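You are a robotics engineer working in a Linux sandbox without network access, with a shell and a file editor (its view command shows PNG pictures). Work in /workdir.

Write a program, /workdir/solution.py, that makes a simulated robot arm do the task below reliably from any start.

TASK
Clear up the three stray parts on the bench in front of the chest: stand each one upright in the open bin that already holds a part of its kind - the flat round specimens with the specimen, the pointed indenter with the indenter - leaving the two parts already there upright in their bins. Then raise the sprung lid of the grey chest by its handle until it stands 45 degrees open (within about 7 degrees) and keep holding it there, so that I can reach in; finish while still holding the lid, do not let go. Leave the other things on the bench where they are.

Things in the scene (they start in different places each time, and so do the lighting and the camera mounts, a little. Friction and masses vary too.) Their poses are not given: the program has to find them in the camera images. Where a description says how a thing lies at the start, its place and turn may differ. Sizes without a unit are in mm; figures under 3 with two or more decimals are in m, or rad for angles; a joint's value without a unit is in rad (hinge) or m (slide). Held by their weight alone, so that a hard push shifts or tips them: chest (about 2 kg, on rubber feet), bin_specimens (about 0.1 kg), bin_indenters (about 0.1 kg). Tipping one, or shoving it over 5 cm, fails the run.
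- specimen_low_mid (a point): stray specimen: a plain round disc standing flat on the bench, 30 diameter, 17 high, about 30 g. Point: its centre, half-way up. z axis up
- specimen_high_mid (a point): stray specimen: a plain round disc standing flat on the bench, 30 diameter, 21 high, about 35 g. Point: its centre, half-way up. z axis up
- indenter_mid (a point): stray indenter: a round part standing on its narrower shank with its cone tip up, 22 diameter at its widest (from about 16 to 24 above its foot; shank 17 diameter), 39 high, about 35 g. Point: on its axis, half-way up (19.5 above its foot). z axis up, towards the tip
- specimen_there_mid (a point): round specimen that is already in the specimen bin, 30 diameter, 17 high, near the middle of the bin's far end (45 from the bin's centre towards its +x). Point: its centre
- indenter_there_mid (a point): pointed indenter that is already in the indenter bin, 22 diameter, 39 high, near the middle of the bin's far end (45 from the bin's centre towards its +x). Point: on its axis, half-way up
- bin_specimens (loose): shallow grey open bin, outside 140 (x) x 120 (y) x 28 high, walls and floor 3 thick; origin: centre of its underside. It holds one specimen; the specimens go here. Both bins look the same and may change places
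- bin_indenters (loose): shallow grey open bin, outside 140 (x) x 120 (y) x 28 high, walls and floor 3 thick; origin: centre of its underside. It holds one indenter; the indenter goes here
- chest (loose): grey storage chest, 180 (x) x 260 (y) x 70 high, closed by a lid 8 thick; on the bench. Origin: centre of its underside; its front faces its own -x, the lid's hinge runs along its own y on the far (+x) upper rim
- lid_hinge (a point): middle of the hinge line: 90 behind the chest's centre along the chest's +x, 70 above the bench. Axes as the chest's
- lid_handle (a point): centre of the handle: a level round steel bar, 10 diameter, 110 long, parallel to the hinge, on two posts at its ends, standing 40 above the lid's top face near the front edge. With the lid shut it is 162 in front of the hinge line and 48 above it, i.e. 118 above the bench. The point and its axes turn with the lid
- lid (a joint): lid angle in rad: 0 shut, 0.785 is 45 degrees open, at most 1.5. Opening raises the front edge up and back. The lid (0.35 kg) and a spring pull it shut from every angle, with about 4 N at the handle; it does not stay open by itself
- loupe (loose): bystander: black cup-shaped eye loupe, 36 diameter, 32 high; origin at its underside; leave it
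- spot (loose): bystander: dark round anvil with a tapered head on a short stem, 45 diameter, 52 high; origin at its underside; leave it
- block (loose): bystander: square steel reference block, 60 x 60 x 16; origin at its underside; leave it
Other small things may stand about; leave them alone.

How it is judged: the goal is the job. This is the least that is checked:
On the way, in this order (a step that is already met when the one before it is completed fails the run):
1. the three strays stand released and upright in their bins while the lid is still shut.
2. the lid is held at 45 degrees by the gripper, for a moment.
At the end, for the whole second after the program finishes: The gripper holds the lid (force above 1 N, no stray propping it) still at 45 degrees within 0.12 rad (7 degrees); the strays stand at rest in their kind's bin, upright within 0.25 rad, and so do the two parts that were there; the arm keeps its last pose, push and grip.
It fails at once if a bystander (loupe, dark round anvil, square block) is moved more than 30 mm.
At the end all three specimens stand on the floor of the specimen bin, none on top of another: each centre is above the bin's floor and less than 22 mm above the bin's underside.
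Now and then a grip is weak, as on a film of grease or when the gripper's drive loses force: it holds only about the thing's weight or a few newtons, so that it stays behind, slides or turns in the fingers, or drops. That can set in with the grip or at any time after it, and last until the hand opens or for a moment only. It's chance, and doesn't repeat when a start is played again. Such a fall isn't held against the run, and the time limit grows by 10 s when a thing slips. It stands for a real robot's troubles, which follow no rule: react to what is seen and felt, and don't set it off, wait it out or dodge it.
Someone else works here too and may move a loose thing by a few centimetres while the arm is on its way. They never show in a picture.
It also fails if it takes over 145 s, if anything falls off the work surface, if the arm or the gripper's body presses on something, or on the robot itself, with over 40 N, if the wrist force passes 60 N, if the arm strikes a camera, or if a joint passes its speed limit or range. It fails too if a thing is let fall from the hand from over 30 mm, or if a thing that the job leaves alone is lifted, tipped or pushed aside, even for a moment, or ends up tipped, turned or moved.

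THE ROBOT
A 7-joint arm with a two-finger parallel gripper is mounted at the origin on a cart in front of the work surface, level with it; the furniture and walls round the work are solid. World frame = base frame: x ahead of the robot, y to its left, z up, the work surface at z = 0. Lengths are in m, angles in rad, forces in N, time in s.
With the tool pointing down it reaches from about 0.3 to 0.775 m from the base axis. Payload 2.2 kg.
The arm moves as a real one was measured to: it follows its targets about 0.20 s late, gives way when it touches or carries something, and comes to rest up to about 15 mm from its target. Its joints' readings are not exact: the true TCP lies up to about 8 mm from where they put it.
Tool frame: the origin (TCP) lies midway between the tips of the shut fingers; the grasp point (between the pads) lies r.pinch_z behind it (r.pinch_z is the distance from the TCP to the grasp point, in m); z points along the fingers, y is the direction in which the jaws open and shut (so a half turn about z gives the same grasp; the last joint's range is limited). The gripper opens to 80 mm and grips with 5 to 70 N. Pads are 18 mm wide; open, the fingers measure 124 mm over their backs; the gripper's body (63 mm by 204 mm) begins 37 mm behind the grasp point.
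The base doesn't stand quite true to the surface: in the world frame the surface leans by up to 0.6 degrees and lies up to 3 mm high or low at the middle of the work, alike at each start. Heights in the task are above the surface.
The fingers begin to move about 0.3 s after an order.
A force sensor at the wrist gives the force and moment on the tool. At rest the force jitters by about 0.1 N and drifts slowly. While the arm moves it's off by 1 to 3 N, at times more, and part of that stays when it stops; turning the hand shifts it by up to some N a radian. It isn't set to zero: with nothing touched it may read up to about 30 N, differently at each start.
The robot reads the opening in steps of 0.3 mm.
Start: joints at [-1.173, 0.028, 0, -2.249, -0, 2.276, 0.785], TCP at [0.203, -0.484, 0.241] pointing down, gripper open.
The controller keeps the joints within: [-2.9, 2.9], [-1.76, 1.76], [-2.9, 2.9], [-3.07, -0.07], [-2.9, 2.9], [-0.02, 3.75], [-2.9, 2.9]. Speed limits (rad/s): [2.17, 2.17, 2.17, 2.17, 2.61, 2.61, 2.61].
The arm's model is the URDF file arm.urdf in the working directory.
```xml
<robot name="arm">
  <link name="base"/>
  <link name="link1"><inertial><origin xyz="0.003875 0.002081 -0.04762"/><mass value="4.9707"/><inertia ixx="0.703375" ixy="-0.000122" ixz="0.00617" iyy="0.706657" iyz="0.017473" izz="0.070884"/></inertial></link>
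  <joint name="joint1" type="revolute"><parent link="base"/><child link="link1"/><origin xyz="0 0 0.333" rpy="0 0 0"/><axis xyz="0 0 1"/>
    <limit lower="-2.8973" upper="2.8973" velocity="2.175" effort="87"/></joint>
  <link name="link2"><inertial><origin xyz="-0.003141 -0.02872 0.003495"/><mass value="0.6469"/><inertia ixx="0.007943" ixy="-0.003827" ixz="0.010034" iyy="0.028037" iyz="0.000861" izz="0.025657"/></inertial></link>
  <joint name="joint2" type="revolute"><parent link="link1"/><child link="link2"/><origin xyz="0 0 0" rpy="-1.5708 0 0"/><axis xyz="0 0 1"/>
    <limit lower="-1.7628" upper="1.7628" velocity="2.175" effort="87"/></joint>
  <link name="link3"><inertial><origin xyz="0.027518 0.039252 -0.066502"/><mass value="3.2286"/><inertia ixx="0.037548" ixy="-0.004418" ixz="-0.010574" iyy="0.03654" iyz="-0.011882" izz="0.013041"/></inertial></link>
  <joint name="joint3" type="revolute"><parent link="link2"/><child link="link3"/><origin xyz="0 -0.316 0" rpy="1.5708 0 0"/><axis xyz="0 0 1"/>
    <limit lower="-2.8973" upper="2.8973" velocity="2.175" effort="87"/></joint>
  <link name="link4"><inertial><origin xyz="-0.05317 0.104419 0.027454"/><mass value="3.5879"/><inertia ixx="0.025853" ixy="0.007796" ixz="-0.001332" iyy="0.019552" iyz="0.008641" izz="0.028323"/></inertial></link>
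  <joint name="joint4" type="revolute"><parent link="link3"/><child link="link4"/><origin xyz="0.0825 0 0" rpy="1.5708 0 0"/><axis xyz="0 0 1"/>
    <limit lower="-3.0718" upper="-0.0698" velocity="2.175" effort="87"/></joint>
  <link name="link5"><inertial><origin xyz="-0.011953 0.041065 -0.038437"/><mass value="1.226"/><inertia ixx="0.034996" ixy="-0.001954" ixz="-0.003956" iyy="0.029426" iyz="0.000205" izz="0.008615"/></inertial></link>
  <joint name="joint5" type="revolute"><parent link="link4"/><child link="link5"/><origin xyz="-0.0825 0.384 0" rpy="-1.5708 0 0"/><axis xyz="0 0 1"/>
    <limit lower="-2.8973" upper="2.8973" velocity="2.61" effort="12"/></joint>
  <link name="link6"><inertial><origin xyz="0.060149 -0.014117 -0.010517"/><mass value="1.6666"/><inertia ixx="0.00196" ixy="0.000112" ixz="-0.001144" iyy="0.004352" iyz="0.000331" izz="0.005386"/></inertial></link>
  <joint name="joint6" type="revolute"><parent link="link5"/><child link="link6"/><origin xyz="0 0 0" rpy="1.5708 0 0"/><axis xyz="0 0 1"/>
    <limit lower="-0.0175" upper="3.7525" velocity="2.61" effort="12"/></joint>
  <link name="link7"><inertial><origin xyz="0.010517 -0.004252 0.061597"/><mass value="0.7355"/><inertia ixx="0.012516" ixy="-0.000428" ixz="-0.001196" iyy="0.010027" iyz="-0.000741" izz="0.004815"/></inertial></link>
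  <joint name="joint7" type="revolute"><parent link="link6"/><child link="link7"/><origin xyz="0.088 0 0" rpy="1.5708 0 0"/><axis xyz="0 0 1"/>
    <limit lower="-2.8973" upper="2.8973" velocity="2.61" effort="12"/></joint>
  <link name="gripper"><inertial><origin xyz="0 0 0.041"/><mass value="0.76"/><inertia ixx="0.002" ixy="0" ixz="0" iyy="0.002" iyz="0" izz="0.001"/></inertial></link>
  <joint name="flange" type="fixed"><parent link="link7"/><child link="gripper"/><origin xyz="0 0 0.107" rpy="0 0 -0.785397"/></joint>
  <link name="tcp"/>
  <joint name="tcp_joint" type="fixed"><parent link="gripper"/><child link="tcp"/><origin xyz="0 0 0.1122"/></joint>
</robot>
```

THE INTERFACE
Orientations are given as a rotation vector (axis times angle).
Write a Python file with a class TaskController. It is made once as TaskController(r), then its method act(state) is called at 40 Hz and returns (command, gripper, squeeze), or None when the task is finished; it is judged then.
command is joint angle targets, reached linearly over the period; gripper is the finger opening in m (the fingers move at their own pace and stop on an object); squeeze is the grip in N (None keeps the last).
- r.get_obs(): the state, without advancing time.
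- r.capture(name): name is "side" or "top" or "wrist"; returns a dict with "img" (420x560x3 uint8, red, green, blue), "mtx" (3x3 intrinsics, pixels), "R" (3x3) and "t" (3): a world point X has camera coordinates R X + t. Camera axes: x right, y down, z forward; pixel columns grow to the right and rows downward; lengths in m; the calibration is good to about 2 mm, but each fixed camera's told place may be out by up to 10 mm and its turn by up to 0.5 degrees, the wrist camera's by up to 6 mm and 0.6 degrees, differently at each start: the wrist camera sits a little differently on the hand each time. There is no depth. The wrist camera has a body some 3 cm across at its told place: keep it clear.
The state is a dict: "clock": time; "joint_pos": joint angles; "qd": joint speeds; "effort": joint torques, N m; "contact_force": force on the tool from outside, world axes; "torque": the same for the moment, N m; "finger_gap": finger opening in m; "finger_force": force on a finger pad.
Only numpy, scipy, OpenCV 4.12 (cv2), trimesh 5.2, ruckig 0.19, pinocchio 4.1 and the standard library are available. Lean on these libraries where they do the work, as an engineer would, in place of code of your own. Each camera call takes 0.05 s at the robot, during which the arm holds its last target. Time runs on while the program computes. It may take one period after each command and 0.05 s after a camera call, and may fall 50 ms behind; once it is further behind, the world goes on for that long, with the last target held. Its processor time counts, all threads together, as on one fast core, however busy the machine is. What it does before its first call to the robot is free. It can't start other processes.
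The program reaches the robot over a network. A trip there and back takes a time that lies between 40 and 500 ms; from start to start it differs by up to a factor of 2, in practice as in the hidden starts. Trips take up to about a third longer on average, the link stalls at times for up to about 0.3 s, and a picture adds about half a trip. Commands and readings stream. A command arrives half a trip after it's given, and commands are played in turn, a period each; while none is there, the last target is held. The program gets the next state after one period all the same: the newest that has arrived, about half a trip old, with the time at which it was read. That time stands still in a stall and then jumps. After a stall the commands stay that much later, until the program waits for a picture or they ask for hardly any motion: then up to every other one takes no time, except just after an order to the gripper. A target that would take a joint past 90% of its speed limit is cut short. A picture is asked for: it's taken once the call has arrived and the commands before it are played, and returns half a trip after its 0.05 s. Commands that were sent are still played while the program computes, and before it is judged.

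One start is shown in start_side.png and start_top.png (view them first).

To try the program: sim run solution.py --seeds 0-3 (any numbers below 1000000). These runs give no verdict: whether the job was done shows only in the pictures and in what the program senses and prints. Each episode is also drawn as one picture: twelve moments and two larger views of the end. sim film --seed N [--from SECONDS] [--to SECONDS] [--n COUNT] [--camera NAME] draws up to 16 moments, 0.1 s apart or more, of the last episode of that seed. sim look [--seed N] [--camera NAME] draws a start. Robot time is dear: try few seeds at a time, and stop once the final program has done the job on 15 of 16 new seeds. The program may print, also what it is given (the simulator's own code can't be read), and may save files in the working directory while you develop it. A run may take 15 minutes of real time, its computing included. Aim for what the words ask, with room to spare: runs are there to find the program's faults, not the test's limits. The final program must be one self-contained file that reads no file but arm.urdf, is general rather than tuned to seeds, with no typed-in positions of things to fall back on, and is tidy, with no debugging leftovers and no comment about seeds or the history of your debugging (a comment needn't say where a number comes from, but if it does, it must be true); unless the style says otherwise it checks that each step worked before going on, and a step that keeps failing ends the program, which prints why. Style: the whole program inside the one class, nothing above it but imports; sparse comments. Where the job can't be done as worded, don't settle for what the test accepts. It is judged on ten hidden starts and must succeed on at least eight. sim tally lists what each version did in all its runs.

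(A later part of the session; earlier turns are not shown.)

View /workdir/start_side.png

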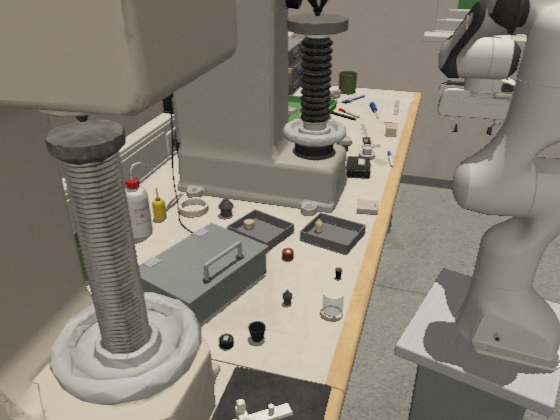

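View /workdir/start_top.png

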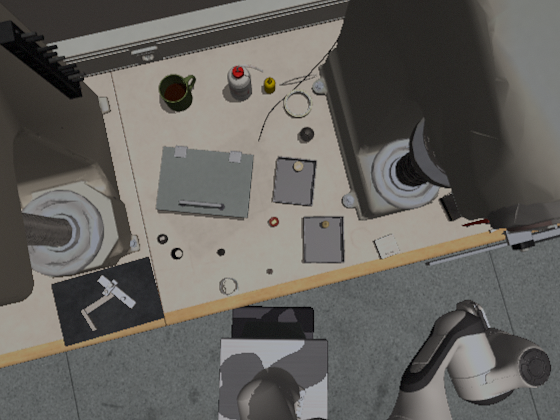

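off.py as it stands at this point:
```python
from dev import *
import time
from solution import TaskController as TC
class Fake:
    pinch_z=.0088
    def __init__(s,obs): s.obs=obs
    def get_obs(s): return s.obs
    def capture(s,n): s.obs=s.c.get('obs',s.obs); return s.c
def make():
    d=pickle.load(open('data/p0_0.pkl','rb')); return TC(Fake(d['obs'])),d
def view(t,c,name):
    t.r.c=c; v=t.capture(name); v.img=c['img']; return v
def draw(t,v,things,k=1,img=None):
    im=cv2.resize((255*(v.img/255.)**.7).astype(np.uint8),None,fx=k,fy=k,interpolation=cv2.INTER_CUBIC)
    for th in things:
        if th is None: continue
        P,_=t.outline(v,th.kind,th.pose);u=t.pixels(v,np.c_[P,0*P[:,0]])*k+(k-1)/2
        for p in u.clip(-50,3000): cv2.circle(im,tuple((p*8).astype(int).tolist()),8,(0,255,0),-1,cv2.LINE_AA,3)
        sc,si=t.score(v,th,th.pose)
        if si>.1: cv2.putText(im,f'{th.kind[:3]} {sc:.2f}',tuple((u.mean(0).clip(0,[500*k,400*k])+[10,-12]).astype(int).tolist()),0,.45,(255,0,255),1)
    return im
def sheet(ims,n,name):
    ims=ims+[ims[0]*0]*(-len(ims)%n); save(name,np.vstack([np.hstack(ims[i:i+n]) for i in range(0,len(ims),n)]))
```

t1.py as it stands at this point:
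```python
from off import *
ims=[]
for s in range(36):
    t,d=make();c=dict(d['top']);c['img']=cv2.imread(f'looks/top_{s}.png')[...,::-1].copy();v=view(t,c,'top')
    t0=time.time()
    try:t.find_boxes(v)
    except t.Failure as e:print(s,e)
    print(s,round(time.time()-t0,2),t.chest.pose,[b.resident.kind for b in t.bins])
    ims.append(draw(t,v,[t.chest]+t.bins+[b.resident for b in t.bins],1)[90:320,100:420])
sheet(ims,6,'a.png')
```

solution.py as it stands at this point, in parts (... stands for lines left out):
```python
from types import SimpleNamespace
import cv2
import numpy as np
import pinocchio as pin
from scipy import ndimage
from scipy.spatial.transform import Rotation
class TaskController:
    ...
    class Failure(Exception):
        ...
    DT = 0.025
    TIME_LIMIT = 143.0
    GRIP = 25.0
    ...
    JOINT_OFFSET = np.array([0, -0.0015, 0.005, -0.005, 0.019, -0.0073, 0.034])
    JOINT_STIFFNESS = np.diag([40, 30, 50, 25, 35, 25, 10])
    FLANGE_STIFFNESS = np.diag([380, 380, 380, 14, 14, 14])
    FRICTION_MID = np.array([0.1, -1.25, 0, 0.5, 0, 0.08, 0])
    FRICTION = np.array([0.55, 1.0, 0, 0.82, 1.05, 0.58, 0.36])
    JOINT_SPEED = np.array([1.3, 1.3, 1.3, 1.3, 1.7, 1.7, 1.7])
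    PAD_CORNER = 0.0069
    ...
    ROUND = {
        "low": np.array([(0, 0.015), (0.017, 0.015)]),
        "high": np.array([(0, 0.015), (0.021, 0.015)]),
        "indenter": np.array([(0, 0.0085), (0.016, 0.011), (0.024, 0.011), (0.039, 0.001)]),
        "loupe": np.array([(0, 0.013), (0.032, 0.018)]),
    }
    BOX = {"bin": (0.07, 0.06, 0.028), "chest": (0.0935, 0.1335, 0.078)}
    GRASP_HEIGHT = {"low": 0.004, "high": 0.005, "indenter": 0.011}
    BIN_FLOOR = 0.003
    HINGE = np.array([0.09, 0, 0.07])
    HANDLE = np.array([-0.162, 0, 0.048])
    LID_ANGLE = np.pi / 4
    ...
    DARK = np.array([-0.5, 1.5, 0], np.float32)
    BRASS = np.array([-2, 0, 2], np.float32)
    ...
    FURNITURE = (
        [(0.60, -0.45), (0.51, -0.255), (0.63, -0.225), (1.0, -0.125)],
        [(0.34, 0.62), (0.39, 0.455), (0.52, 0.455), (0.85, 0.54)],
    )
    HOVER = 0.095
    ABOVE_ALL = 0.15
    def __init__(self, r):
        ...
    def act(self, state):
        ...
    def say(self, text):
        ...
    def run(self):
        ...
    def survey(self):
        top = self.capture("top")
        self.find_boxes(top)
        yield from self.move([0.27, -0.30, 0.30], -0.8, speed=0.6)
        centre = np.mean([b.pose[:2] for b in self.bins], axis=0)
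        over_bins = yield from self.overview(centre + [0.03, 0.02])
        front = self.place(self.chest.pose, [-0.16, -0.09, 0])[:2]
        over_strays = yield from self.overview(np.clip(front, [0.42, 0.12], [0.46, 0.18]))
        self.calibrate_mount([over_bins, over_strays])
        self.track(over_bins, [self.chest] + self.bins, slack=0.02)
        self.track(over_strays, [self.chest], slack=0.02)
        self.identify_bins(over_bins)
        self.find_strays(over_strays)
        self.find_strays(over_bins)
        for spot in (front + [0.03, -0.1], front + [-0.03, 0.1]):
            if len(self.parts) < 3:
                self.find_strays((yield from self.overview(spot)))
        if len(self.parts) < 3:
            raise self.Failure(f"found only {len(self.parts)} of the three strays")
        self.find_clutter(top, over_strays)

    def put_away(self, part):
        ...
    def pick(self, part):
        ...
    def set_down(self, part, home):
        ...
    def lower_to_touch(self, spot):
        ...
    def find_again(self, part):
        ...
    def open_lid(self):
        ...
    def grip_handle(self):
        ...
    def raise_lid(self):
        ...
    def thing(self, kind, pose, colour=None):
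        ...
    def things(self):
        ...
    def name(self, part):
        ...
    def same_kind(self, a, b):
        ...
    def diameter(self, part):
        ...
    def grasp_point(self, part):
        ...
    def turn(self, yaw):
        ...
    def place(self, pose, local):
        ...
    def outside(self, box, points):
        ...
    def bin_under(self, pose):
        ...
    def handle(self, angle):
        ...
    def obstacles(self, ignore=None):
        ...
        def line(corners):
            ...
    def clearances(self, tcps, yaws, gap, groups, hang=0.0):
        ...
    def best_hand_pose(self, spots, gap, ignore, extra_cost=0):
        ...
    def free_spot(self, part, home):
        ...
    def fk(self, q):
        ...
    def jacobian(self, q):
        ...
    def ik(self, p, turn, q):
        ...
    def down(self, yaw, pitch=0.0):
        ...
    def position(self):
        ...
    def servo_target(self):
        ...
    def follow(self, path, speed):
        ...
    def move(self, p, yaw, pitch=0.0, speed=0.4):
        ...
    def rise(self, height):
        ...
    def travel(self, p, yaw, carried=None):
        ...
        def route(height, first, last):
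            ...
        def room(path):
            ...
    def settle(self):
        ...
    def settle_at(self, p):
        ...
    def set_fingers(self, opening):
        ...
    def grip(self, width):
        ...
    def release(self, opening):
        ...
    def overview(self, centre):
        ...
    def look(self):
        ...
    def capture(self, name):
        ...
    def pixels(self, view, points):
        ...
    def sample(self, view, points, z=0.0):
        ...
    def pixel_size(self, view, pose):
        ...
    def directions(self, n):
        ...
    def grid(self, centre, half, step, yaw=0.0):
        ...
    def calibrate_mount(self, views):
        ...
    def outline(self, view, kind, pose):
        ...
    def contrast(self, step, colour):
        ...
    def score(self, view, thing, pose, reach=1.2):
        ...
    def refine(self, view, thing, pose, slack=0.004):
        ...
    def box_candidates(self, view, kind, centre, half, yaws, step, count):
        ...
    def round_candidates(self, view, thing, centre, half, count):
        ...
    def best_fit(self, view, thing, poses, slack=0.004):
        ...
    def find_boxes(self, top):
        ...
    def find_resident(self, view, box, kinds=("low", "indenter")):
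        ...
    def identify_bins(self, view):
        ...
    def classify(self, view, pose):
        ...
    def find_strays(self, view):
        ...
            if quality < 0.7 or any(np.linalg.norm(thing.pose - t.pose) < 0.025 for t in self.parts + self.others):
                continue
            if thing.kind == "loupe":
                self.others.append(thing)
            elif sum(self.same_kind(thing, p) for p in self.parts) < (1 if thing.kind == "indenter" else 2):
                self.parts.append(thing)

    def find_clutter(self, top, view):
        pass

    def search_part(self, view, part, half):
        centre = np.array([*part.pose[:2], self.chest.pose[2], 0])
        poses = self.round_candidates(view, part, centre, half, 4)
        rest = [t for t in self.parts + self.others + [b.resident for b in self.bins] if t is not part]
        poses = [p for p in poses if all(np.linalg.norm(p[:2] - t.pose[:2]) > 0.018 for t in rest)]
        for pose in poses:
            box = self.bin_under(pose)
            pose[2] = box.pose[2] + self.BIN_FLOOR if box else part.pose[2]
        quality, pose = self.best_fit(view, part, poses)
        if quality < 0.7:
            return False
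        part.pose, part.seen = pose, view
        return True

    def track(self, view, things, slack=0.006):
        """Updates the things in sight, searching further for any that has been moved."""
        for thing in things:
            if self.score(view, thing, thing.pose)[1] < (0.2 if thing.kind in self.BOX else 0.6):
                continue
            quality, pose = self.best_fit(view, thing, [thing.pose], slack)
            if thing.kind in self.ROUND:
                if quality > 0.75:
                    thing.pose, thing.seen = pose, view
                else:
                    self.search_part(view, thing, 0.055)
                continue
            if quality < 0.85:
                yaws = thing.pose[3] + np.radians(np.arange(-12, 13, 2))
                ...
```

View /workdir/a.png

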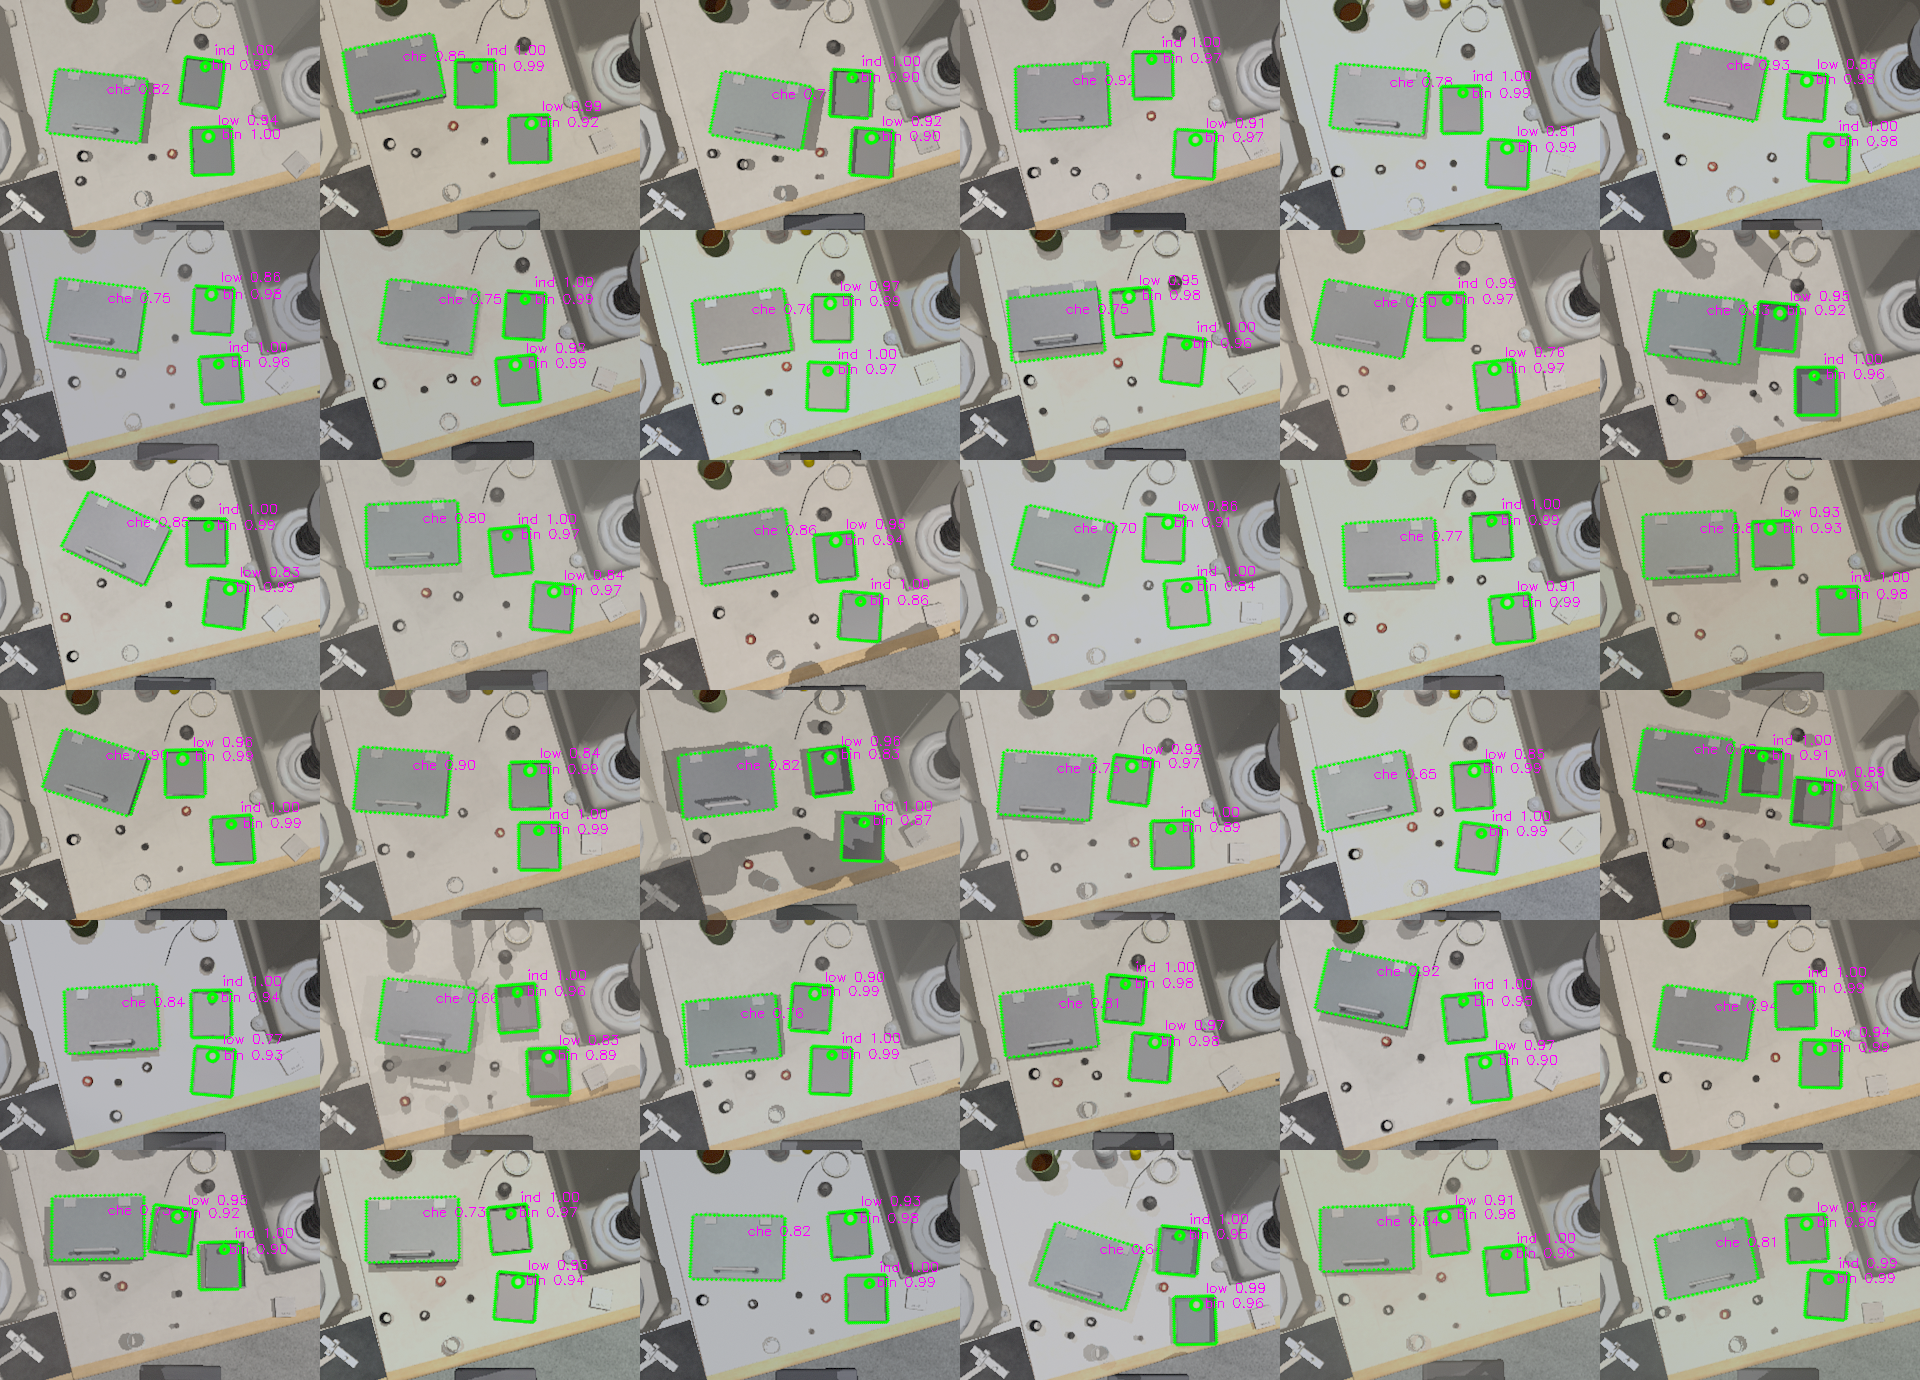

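```bash
cd /workdir; cat > t2.py <<'E'
from off import *
from scipy import ndimage
ims=[]
for s in range(36):
    t,d=make();c=dict(d['top']);c['img']=cv2.imread(f'looks/top_{s}.png')[...,::-1].copy();v=view(t,c,'top')
    t.find_boxes(v)
    step=.003
    G=t.grid(np.array([.53,.1]),.36,step);col,seen=t.sample(v,G,.02)
    g=col.mean(2)
    k=cv2.getStructuringElement(cv2.MORPH_ELLIPSE,(23,23))
    bh=cv2.morphologyEx(g,cv2.MORPH_BLACKHAT,k)
    ring=np.zeros_like(g)
    gx,gy=np.gradient(g)
    N=t.directions(24);best=np.zeros_like(g)
    for r in (4,5,6,7,8,9,10):
        acc=0
        for n in N:
            e=ndimage.maximum_filter(np.tanh(np.abs(gx*n[0]+gy*n[1])/.03),1)
            acc=acc+np.roll(e,tuple(-np.round(n*r).astype(int)),(0,1))
        best=np.maximum(best,acc/24)
    im=(np.exp(col)-15).clip(0,255).astype(np.uint8)
    im[best>.62]=(255,0,255)
    im2=np.repeat((bh*600).clip(0,255).astype(np.uint8)[...,None],3,2)
    ims.append(np.hstack([im[::-1,::-1],im2[::-1,::-1]])[20:])
sheet(ims,4,'a.png')
E
python3 t2.py
```

View /workdir/a.png

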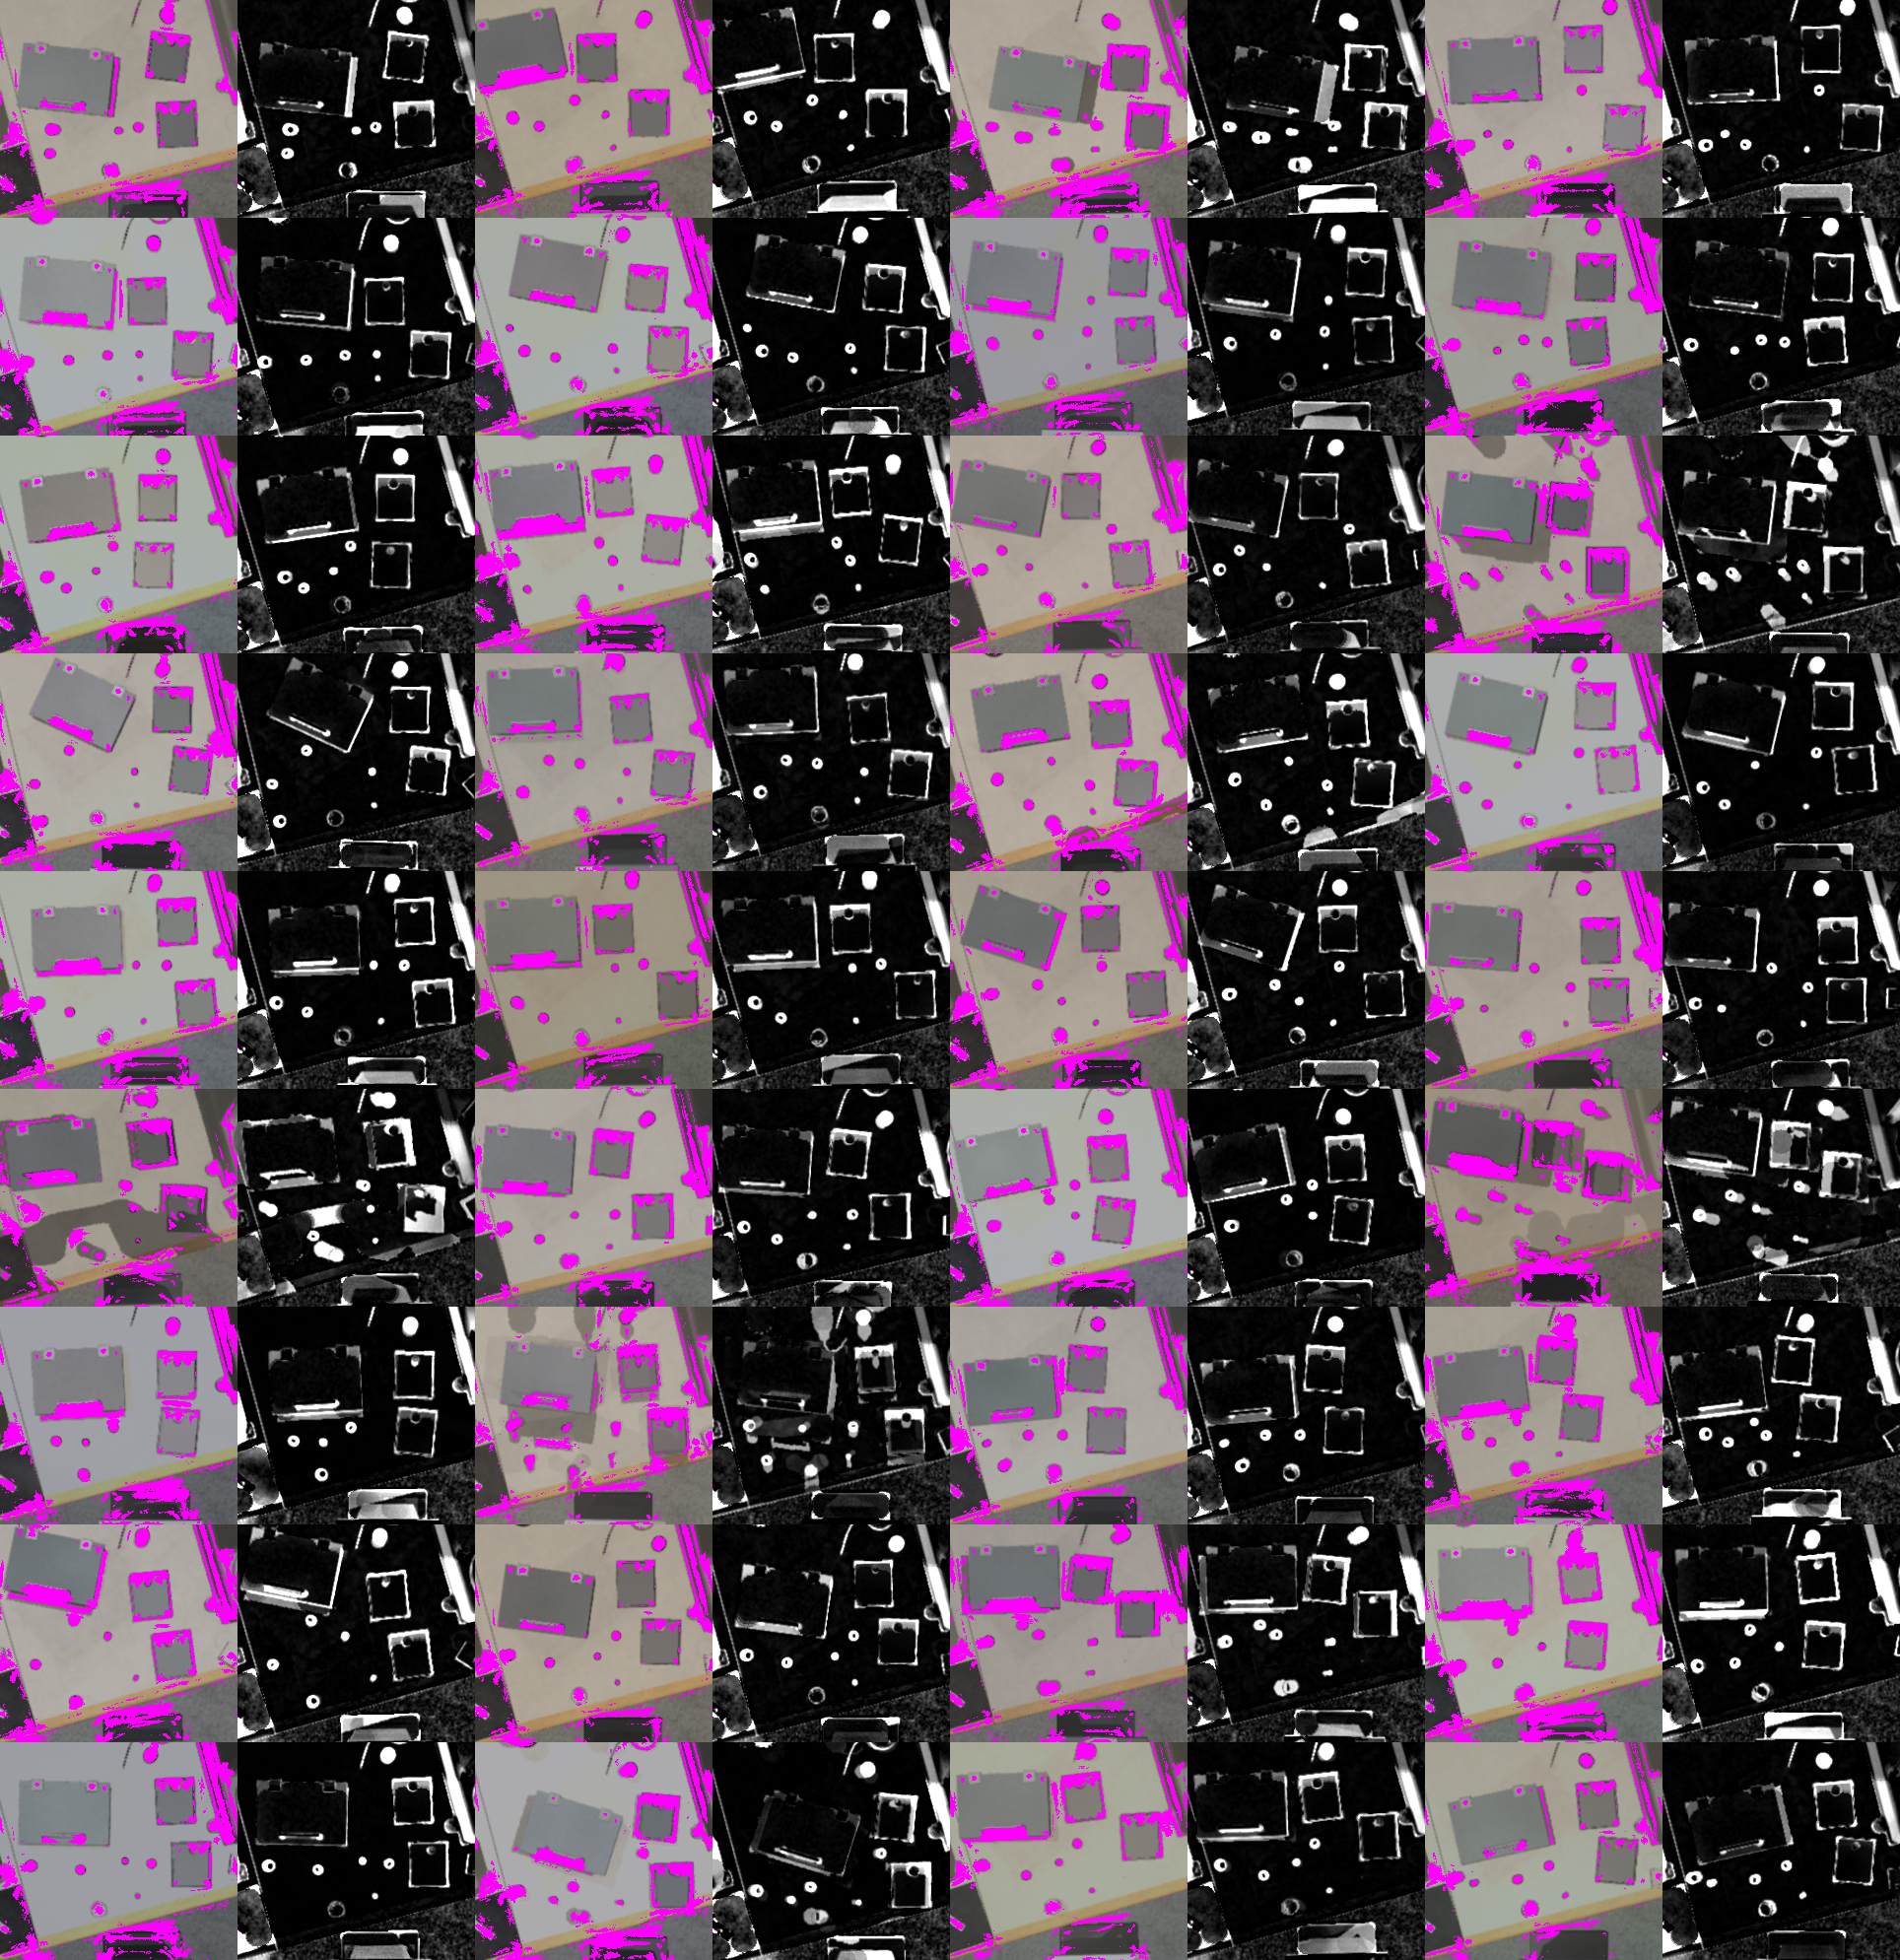

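```bash
cd /workdir; python3 - <<'E'
s=open('solution.py').read()
s=s.replace('''    def find_clutter(self, top, view):
        pass
''','''    def find_clutter(self, top, view):
        """Small dark patches that belong to nothing known are taken for things to keep clear of."""
        step = 0.003
        points = self.grid(self.chest.pose - [0.05, 0.15, 0, 0], 0.4, step)
        disc = cv2.getStructuringElement(cv2.MORPH_ELLIPSE, (23, 23))
        grey = self.sample(top, points, 0.02)[0].mean(axis=2)
        ground = cv2.morphologyEx(grey, cv2.MORPH_CLOSE, disc)
        patch = ground - grey > 0.09
        colour, seen = self.sample(view, points, 0.02)
        again = cv2.morphologyEx(colour.mean(axis=2), cv2.MORPH_BLACKHAT, disc) > 0.07
        patch &= ndimage.binary_dilation(again, iterations=5) | ~seen
        for thing in self.things():
            if thing.kind in self.BOX:
                patch &= self.outside(thing, points) > 0.025
            else:
                patch &= np.linalg.norm(points - thing.pose[:2], axis=2) > 0.045
        off_bench = ndimage.binary_dilation(ground < np.percentile(ground, 80) - 1.0, iterations=3)
        labels, count = ndimage.label(ndimage.binary_closing(patch, iterations=2))
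        for label in range(1, count + 1):
            blob = labels == label
            if blob.sum() >= 10 and not off_bench[blob].any():
                width, length = sorted(cv2.minAreaRect(np.float32(points[blob]))[1])
                if width > 0.007 and length < 0.16:
                    rim = points[blob & ~ndimage.binary_erosion(blob)][::2]
                    self.clutter.append(np.c_[rim, np.full(len(rim), np.clip(2 * width, 0.035, 0.07))])
''')
s=s.replace('''        self.track(over_bins, [self.chest] + self.bins, slack=0.02)
''','''        from_top = np.mean([b.pose[:2] for b in self.bins], axis=0)
        self.track(over_bins, [self.chest] + self.bins, slack=0.02)
        top.eye[:2] += np.clip(np.mean([b.pose[:2] for b in self.bins], axis=0) - from_top, -0.015, 0.015)
''').replace('''        from_top = np.mean([b.pose[:2] for b in self.bins], axis=0)
''','').replace('- from_top','- centre')
open('solution.py','w').write(s)
E
cat > t3.py <<'E'
from off import *
ims=[]
for f,idx in [('p2_4',(2,3)),('p1_1',(4,3,6)),('p1_2',(4,3,6)),('p1_3',(4,3,6))]:
    P,L=pickle.load(open(f'data/{f}.pkl','rb'))
    t,d=make();top=view(t,P[0],'top');t.find_boxes(top)
    vs=[view(t,P[i],'wrist') for i in idx]
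    t0=time.time()
    t.calibrate_mount([view(t,P[11],'wrist')] if f!='p2_4' else vs);print(f,1000*t.mount_shift,time.time()-t0)
    vs=[view(t,P[i],'wrist') for i in idx]
    for v in vs:
        t0=time.time();t.track(v,[t.chest]+t.bins,.02);t1=time.time();t.find_strays(v);print(t1-t0,time.time()-t1)
        ims.append(draw(t,v,t.things()))
    t0=time.time();t.find_clutter(top,vs[-1]);print(time.time()-t0,[(c.mean(0).round(3).tolist()) for c in t.clutter])
    for th in t.things():print(th.kind,1000*th.pose)
    for p in t.parts:
        t0=time.time();print(t.best_hand_pose([t.grasp_point(p)],.056,p),time.time()-t0)
        t0=time.time();print(t.free_spot(p,t.bins[0]),time.time()-t0)
sheet(ims,3,'a.png')
E
python3 t3.py
```

View /workdir/a.png

```text
p2_4 [ 4.7074 -2.7045  2.4752] 0.04491615295410156
0.008305788040161133 0.1223149299621582
0.04901242256164551 0.16367220878601074
0.03810453414916992 [[0.138, 0.168, 0.035], [0.146, 0.487, 0.035], [0.172, -0.199, 0.054], [0.16, 0.444, 0.035], [0.23, -0.152, 0.038], [0.226, 0.178, 0.035], [0.269, -0.272, 0.035], [0.305, -0.204, 0.07], [0.289, -0.05, 0.035], [0.302, -0.099, 0.035], [0.314, 0.132, 0.07], [0.306, -0.136, 0.035], [0.311, -0.268, 0.035], [0.321, -0.244, 0.035], [0.338, -0.281, 0.035], [0.751, -0.279, 0.035], [0.906, 0.079, 0.07]]
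chest [577.3467 256.276   -1.1049 -98.0961]
bin [ 653.8105  -44.0346    0.843  -119.2012]
bin [448.7599 -73.041    1.4192  60.6263]
high [438.0946  43.8478   0.2041   0.    ]
indenter [426.5871 104.5213   0.1567   0.    ]
low [356.0072 314.3507   0.242    0.    ]
loupe [429.422  306.0693  -0.0397   0.    ]
(array([0.4381, 0.0438, 0.0052]), np.float64(-1.3014974474370433), np.float32(0.018902168)) 0.0014257431030273438
(array([ 0.6425, -0.0709,  0.0038]), np.float64(-1.7378297604356256)) 0.00562596321105957
(array([0.4266, 0.1045, 0.0112]), np.float64(3.4108915329476464), np.float32(0.006030809)) 0.0011050701141357422
(array([ 0.622 , -0.0402,  0.0038]), np.float64(-0.1670334336407293)) 0.0044214725494384766
(array([0.356 , 0.3144, 0.0042]), np.float64(-0.9524315970381776), np.float32(0.018281661)) 0.0010120868682861328
(array([ 0.6425, -0.0709,  0.0038]), np.float64(-1.7378297604356256)) 0.005550861358642578
p1_1 [ 4.8809 -2.7685  2.2414] 0.04189419746398926
0.008947372436523438 0.07317090034484863
0.0031588077545166016 0.13775944709777832
0.0034952163696289062 0.20218777656555176
0.04017186164855957 [[0.147, 0.488, 0.035], [0.174, -0.201, 0.058], [0.173, 0.282, 0.043], [0.16, 0.443, 0.035], [0.225, 0.177, 0.035], [0.237, -0.146, 0.035], [0.266, -0.268, 0.035], [0.277, -0.179, 0.035], [0.305, -0.198, 0.07], [0.314, 0.122, 0.07], [0.302, -0.101, 0.035], [0.307, -0.135, 0.035], [0.311, -0.271, 0.035], [0.339, -0.281, 0.035], [0.753, -0.279, 0.036], [0.905, 0.075, 0.07]]
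chest [ 576.3235  253.9235   -0.5656 -101.3113]
bin [ 657.1162  -47.031     0.0682 -114.9274]
bin [448.0099 -74.3598   1.4137  58.9353]
low [438.212   44.7207   0.2088   0.    ]
indenter [427.6032 104.6932   0.2916   0.    ]
low [356.4214 312.9755   0.3847   0.    ]
loupe [430.0009 304.2276   0.3198   0.    ]
(array([0.4382, 0.0447, 0.0042]), np.float64(-1.38876391003676), np.float32(0.01808387)) 0.0013611316680908203
(array([ 0.646 , -0.0739,  0.0031]), np.float64(-1.7378297604356256)) 0.005568504333496094
(array([0.4276, 0.1047, 0.0113]), np.float64(3.4108915329476464), np.float32(0.0051158965)) 0.001142740249633789
(array([ 0.6253, -0.0434,  0.0031]), np.float64(-0.1670334336407293)) 0.004266023635864258
(array([0.3564, 0.313 , 0.0044]), np.float64(-0.9524315970381776), np.float32(0.018064942)) 0.0010349750518798828
(array([ 0.646 , -0.0739,  0.0031]), np.float64(-1.7378297604356256)) 0.0054094791412353516
p1_2 [ 1.1502 -0.895   2.5828] 0.04075121879577637
0.07402443885803223 0.09367966651916504
0.0033981800079345703 0.1553659439086914
0.00037360191345214844 2.384185791015625e-06
0.03598833084106445 [[0.188, -0.211, 0.035], [0.263, 0.467, 0.048], [0.313, 0.158, 0.07], [0.331, 0.408, 0.07], [0.349, 0.002, 0.036], [0.459, 0.38, 0.035], [0.451, -0.289, 0.07], [0.453, 0.325, 0.07], [0.655, -0.301, 0.035], [0.736, 0.239, 0.035], [0.782, -0.04, 0.07], [0.89, 0.288, 0.07], [0.917, 0.14, 0.07], [0.918, -0.126, 0.07]]
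chest [614.5584 233.9385   0.0739  87.4832]
bin [644.0104 -45.6673  -3.0522 117.3785]
bin [ 442.7053 -136.1632    1.3484  -53.9387]
low [518.6995  46.0866   0.2937   0.    ]
high [367.6986 209.6401   0.0707   0.    ]
indenter [448.1607  30.9105   0.2802   0.    ]
(array([0.5187, 0.0461, 0.0043]), np.float64(-1.8250962230353422), np.float32(0.011013519)) 0.00128173828125
(array([ 0.6337, -0.0267, -0.0001]), np.float64(-1.1269645222376106)) 0.0065572261810302734
(array([0.3677, 0.2096, 0.0051]), np.float64(0.7056311923564356), np.float32(0.04996011)) 0.001111745834350586
(array([ 0.6337, -0.0267, -0.0001]), np.float64(-1.1269645222376106)) 0.006651163101196289
(array([0.4482, 0.0309, 0.0113]), np.float64(-0.2542998962404457), np.float32(0.021463778)) 0.0010905265808105469
(array([ 0.6122, -0.0494, -0.0001]), np.float64(0.09476595415842026)) 0.005179166793823242
p1_3 [ 2.7581 -0.9633  5.7108] 0.03789043426513672
0.05836033821105957 0.13993525505065918
0.02715587615966797 0.1728208065032959
0.000392913818359375 3.337860107421875e-06
0.03736448287963867 [[0.207, -0.176, 0.035], [0.214, 0.222, 0.048], [0.221, 0.358, 0.07], [0.234, 0.43, 0.07], [0.234, -0.162, 0.04], [0.307, -0.199, 0.07], [0.349, -0.005, 0.042], [0.385, -0.267, 0.035], [0.413, 0.297, 0.07], [0.43, 0.091, 0.035], [0.439, -0.229, 0.035], [0.474, -0.211, 0.048], [0.503, -0.014, 0.041], [0.687, -0.057, 0.035], [0.748, -0.083, 0.07], [0.74, -0.272, 0.035], [0.847, 0.509, 0.035], [0.925, 0.011, 0.07]]
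chest [ 644.556   271.0999    0.3328 -114.1604]
bin [ 542.1048 -118.2509   -0.1882  -82.0507]
bin [639.4452  39.429    0.0025 -31.5037]
low [531.6207  27.1679   0.2135   0.    ]
low [477.0029 223.0692   0.1806   0.    ]
indenter [438.4756 141.1683   0.3123   0.    ]
(array([0.5316, 0.0272, 0.0042]), np.float64(0.18203241675813664), np.float32(0.012512863)) 0.001398324966430664
(array([ 0.5358, -0.0977,  0.0028]), np.float64(-1.3014974474370433)) 0.006364345550537109
(array([0.477 , 0.2231, 0.0042]), np.float64(2.9745592199490636), np.float32(0.010868296)) 0.0011038780212402344
(array([ 0.5358, -0.0977,  0.0028]), np.float64(-1.3014974474370433)) 0.0064814090728759766
(array([0.4385, 0.1412, 0.0113]), np.float64(0.8801641175558683), np.float32(0.029309802)) 0.0011026859283447266
(array([ 0.5362, -0.0927,  0.0028]), np.float64(-1.38876391003676)) 0.005274295806884766
```

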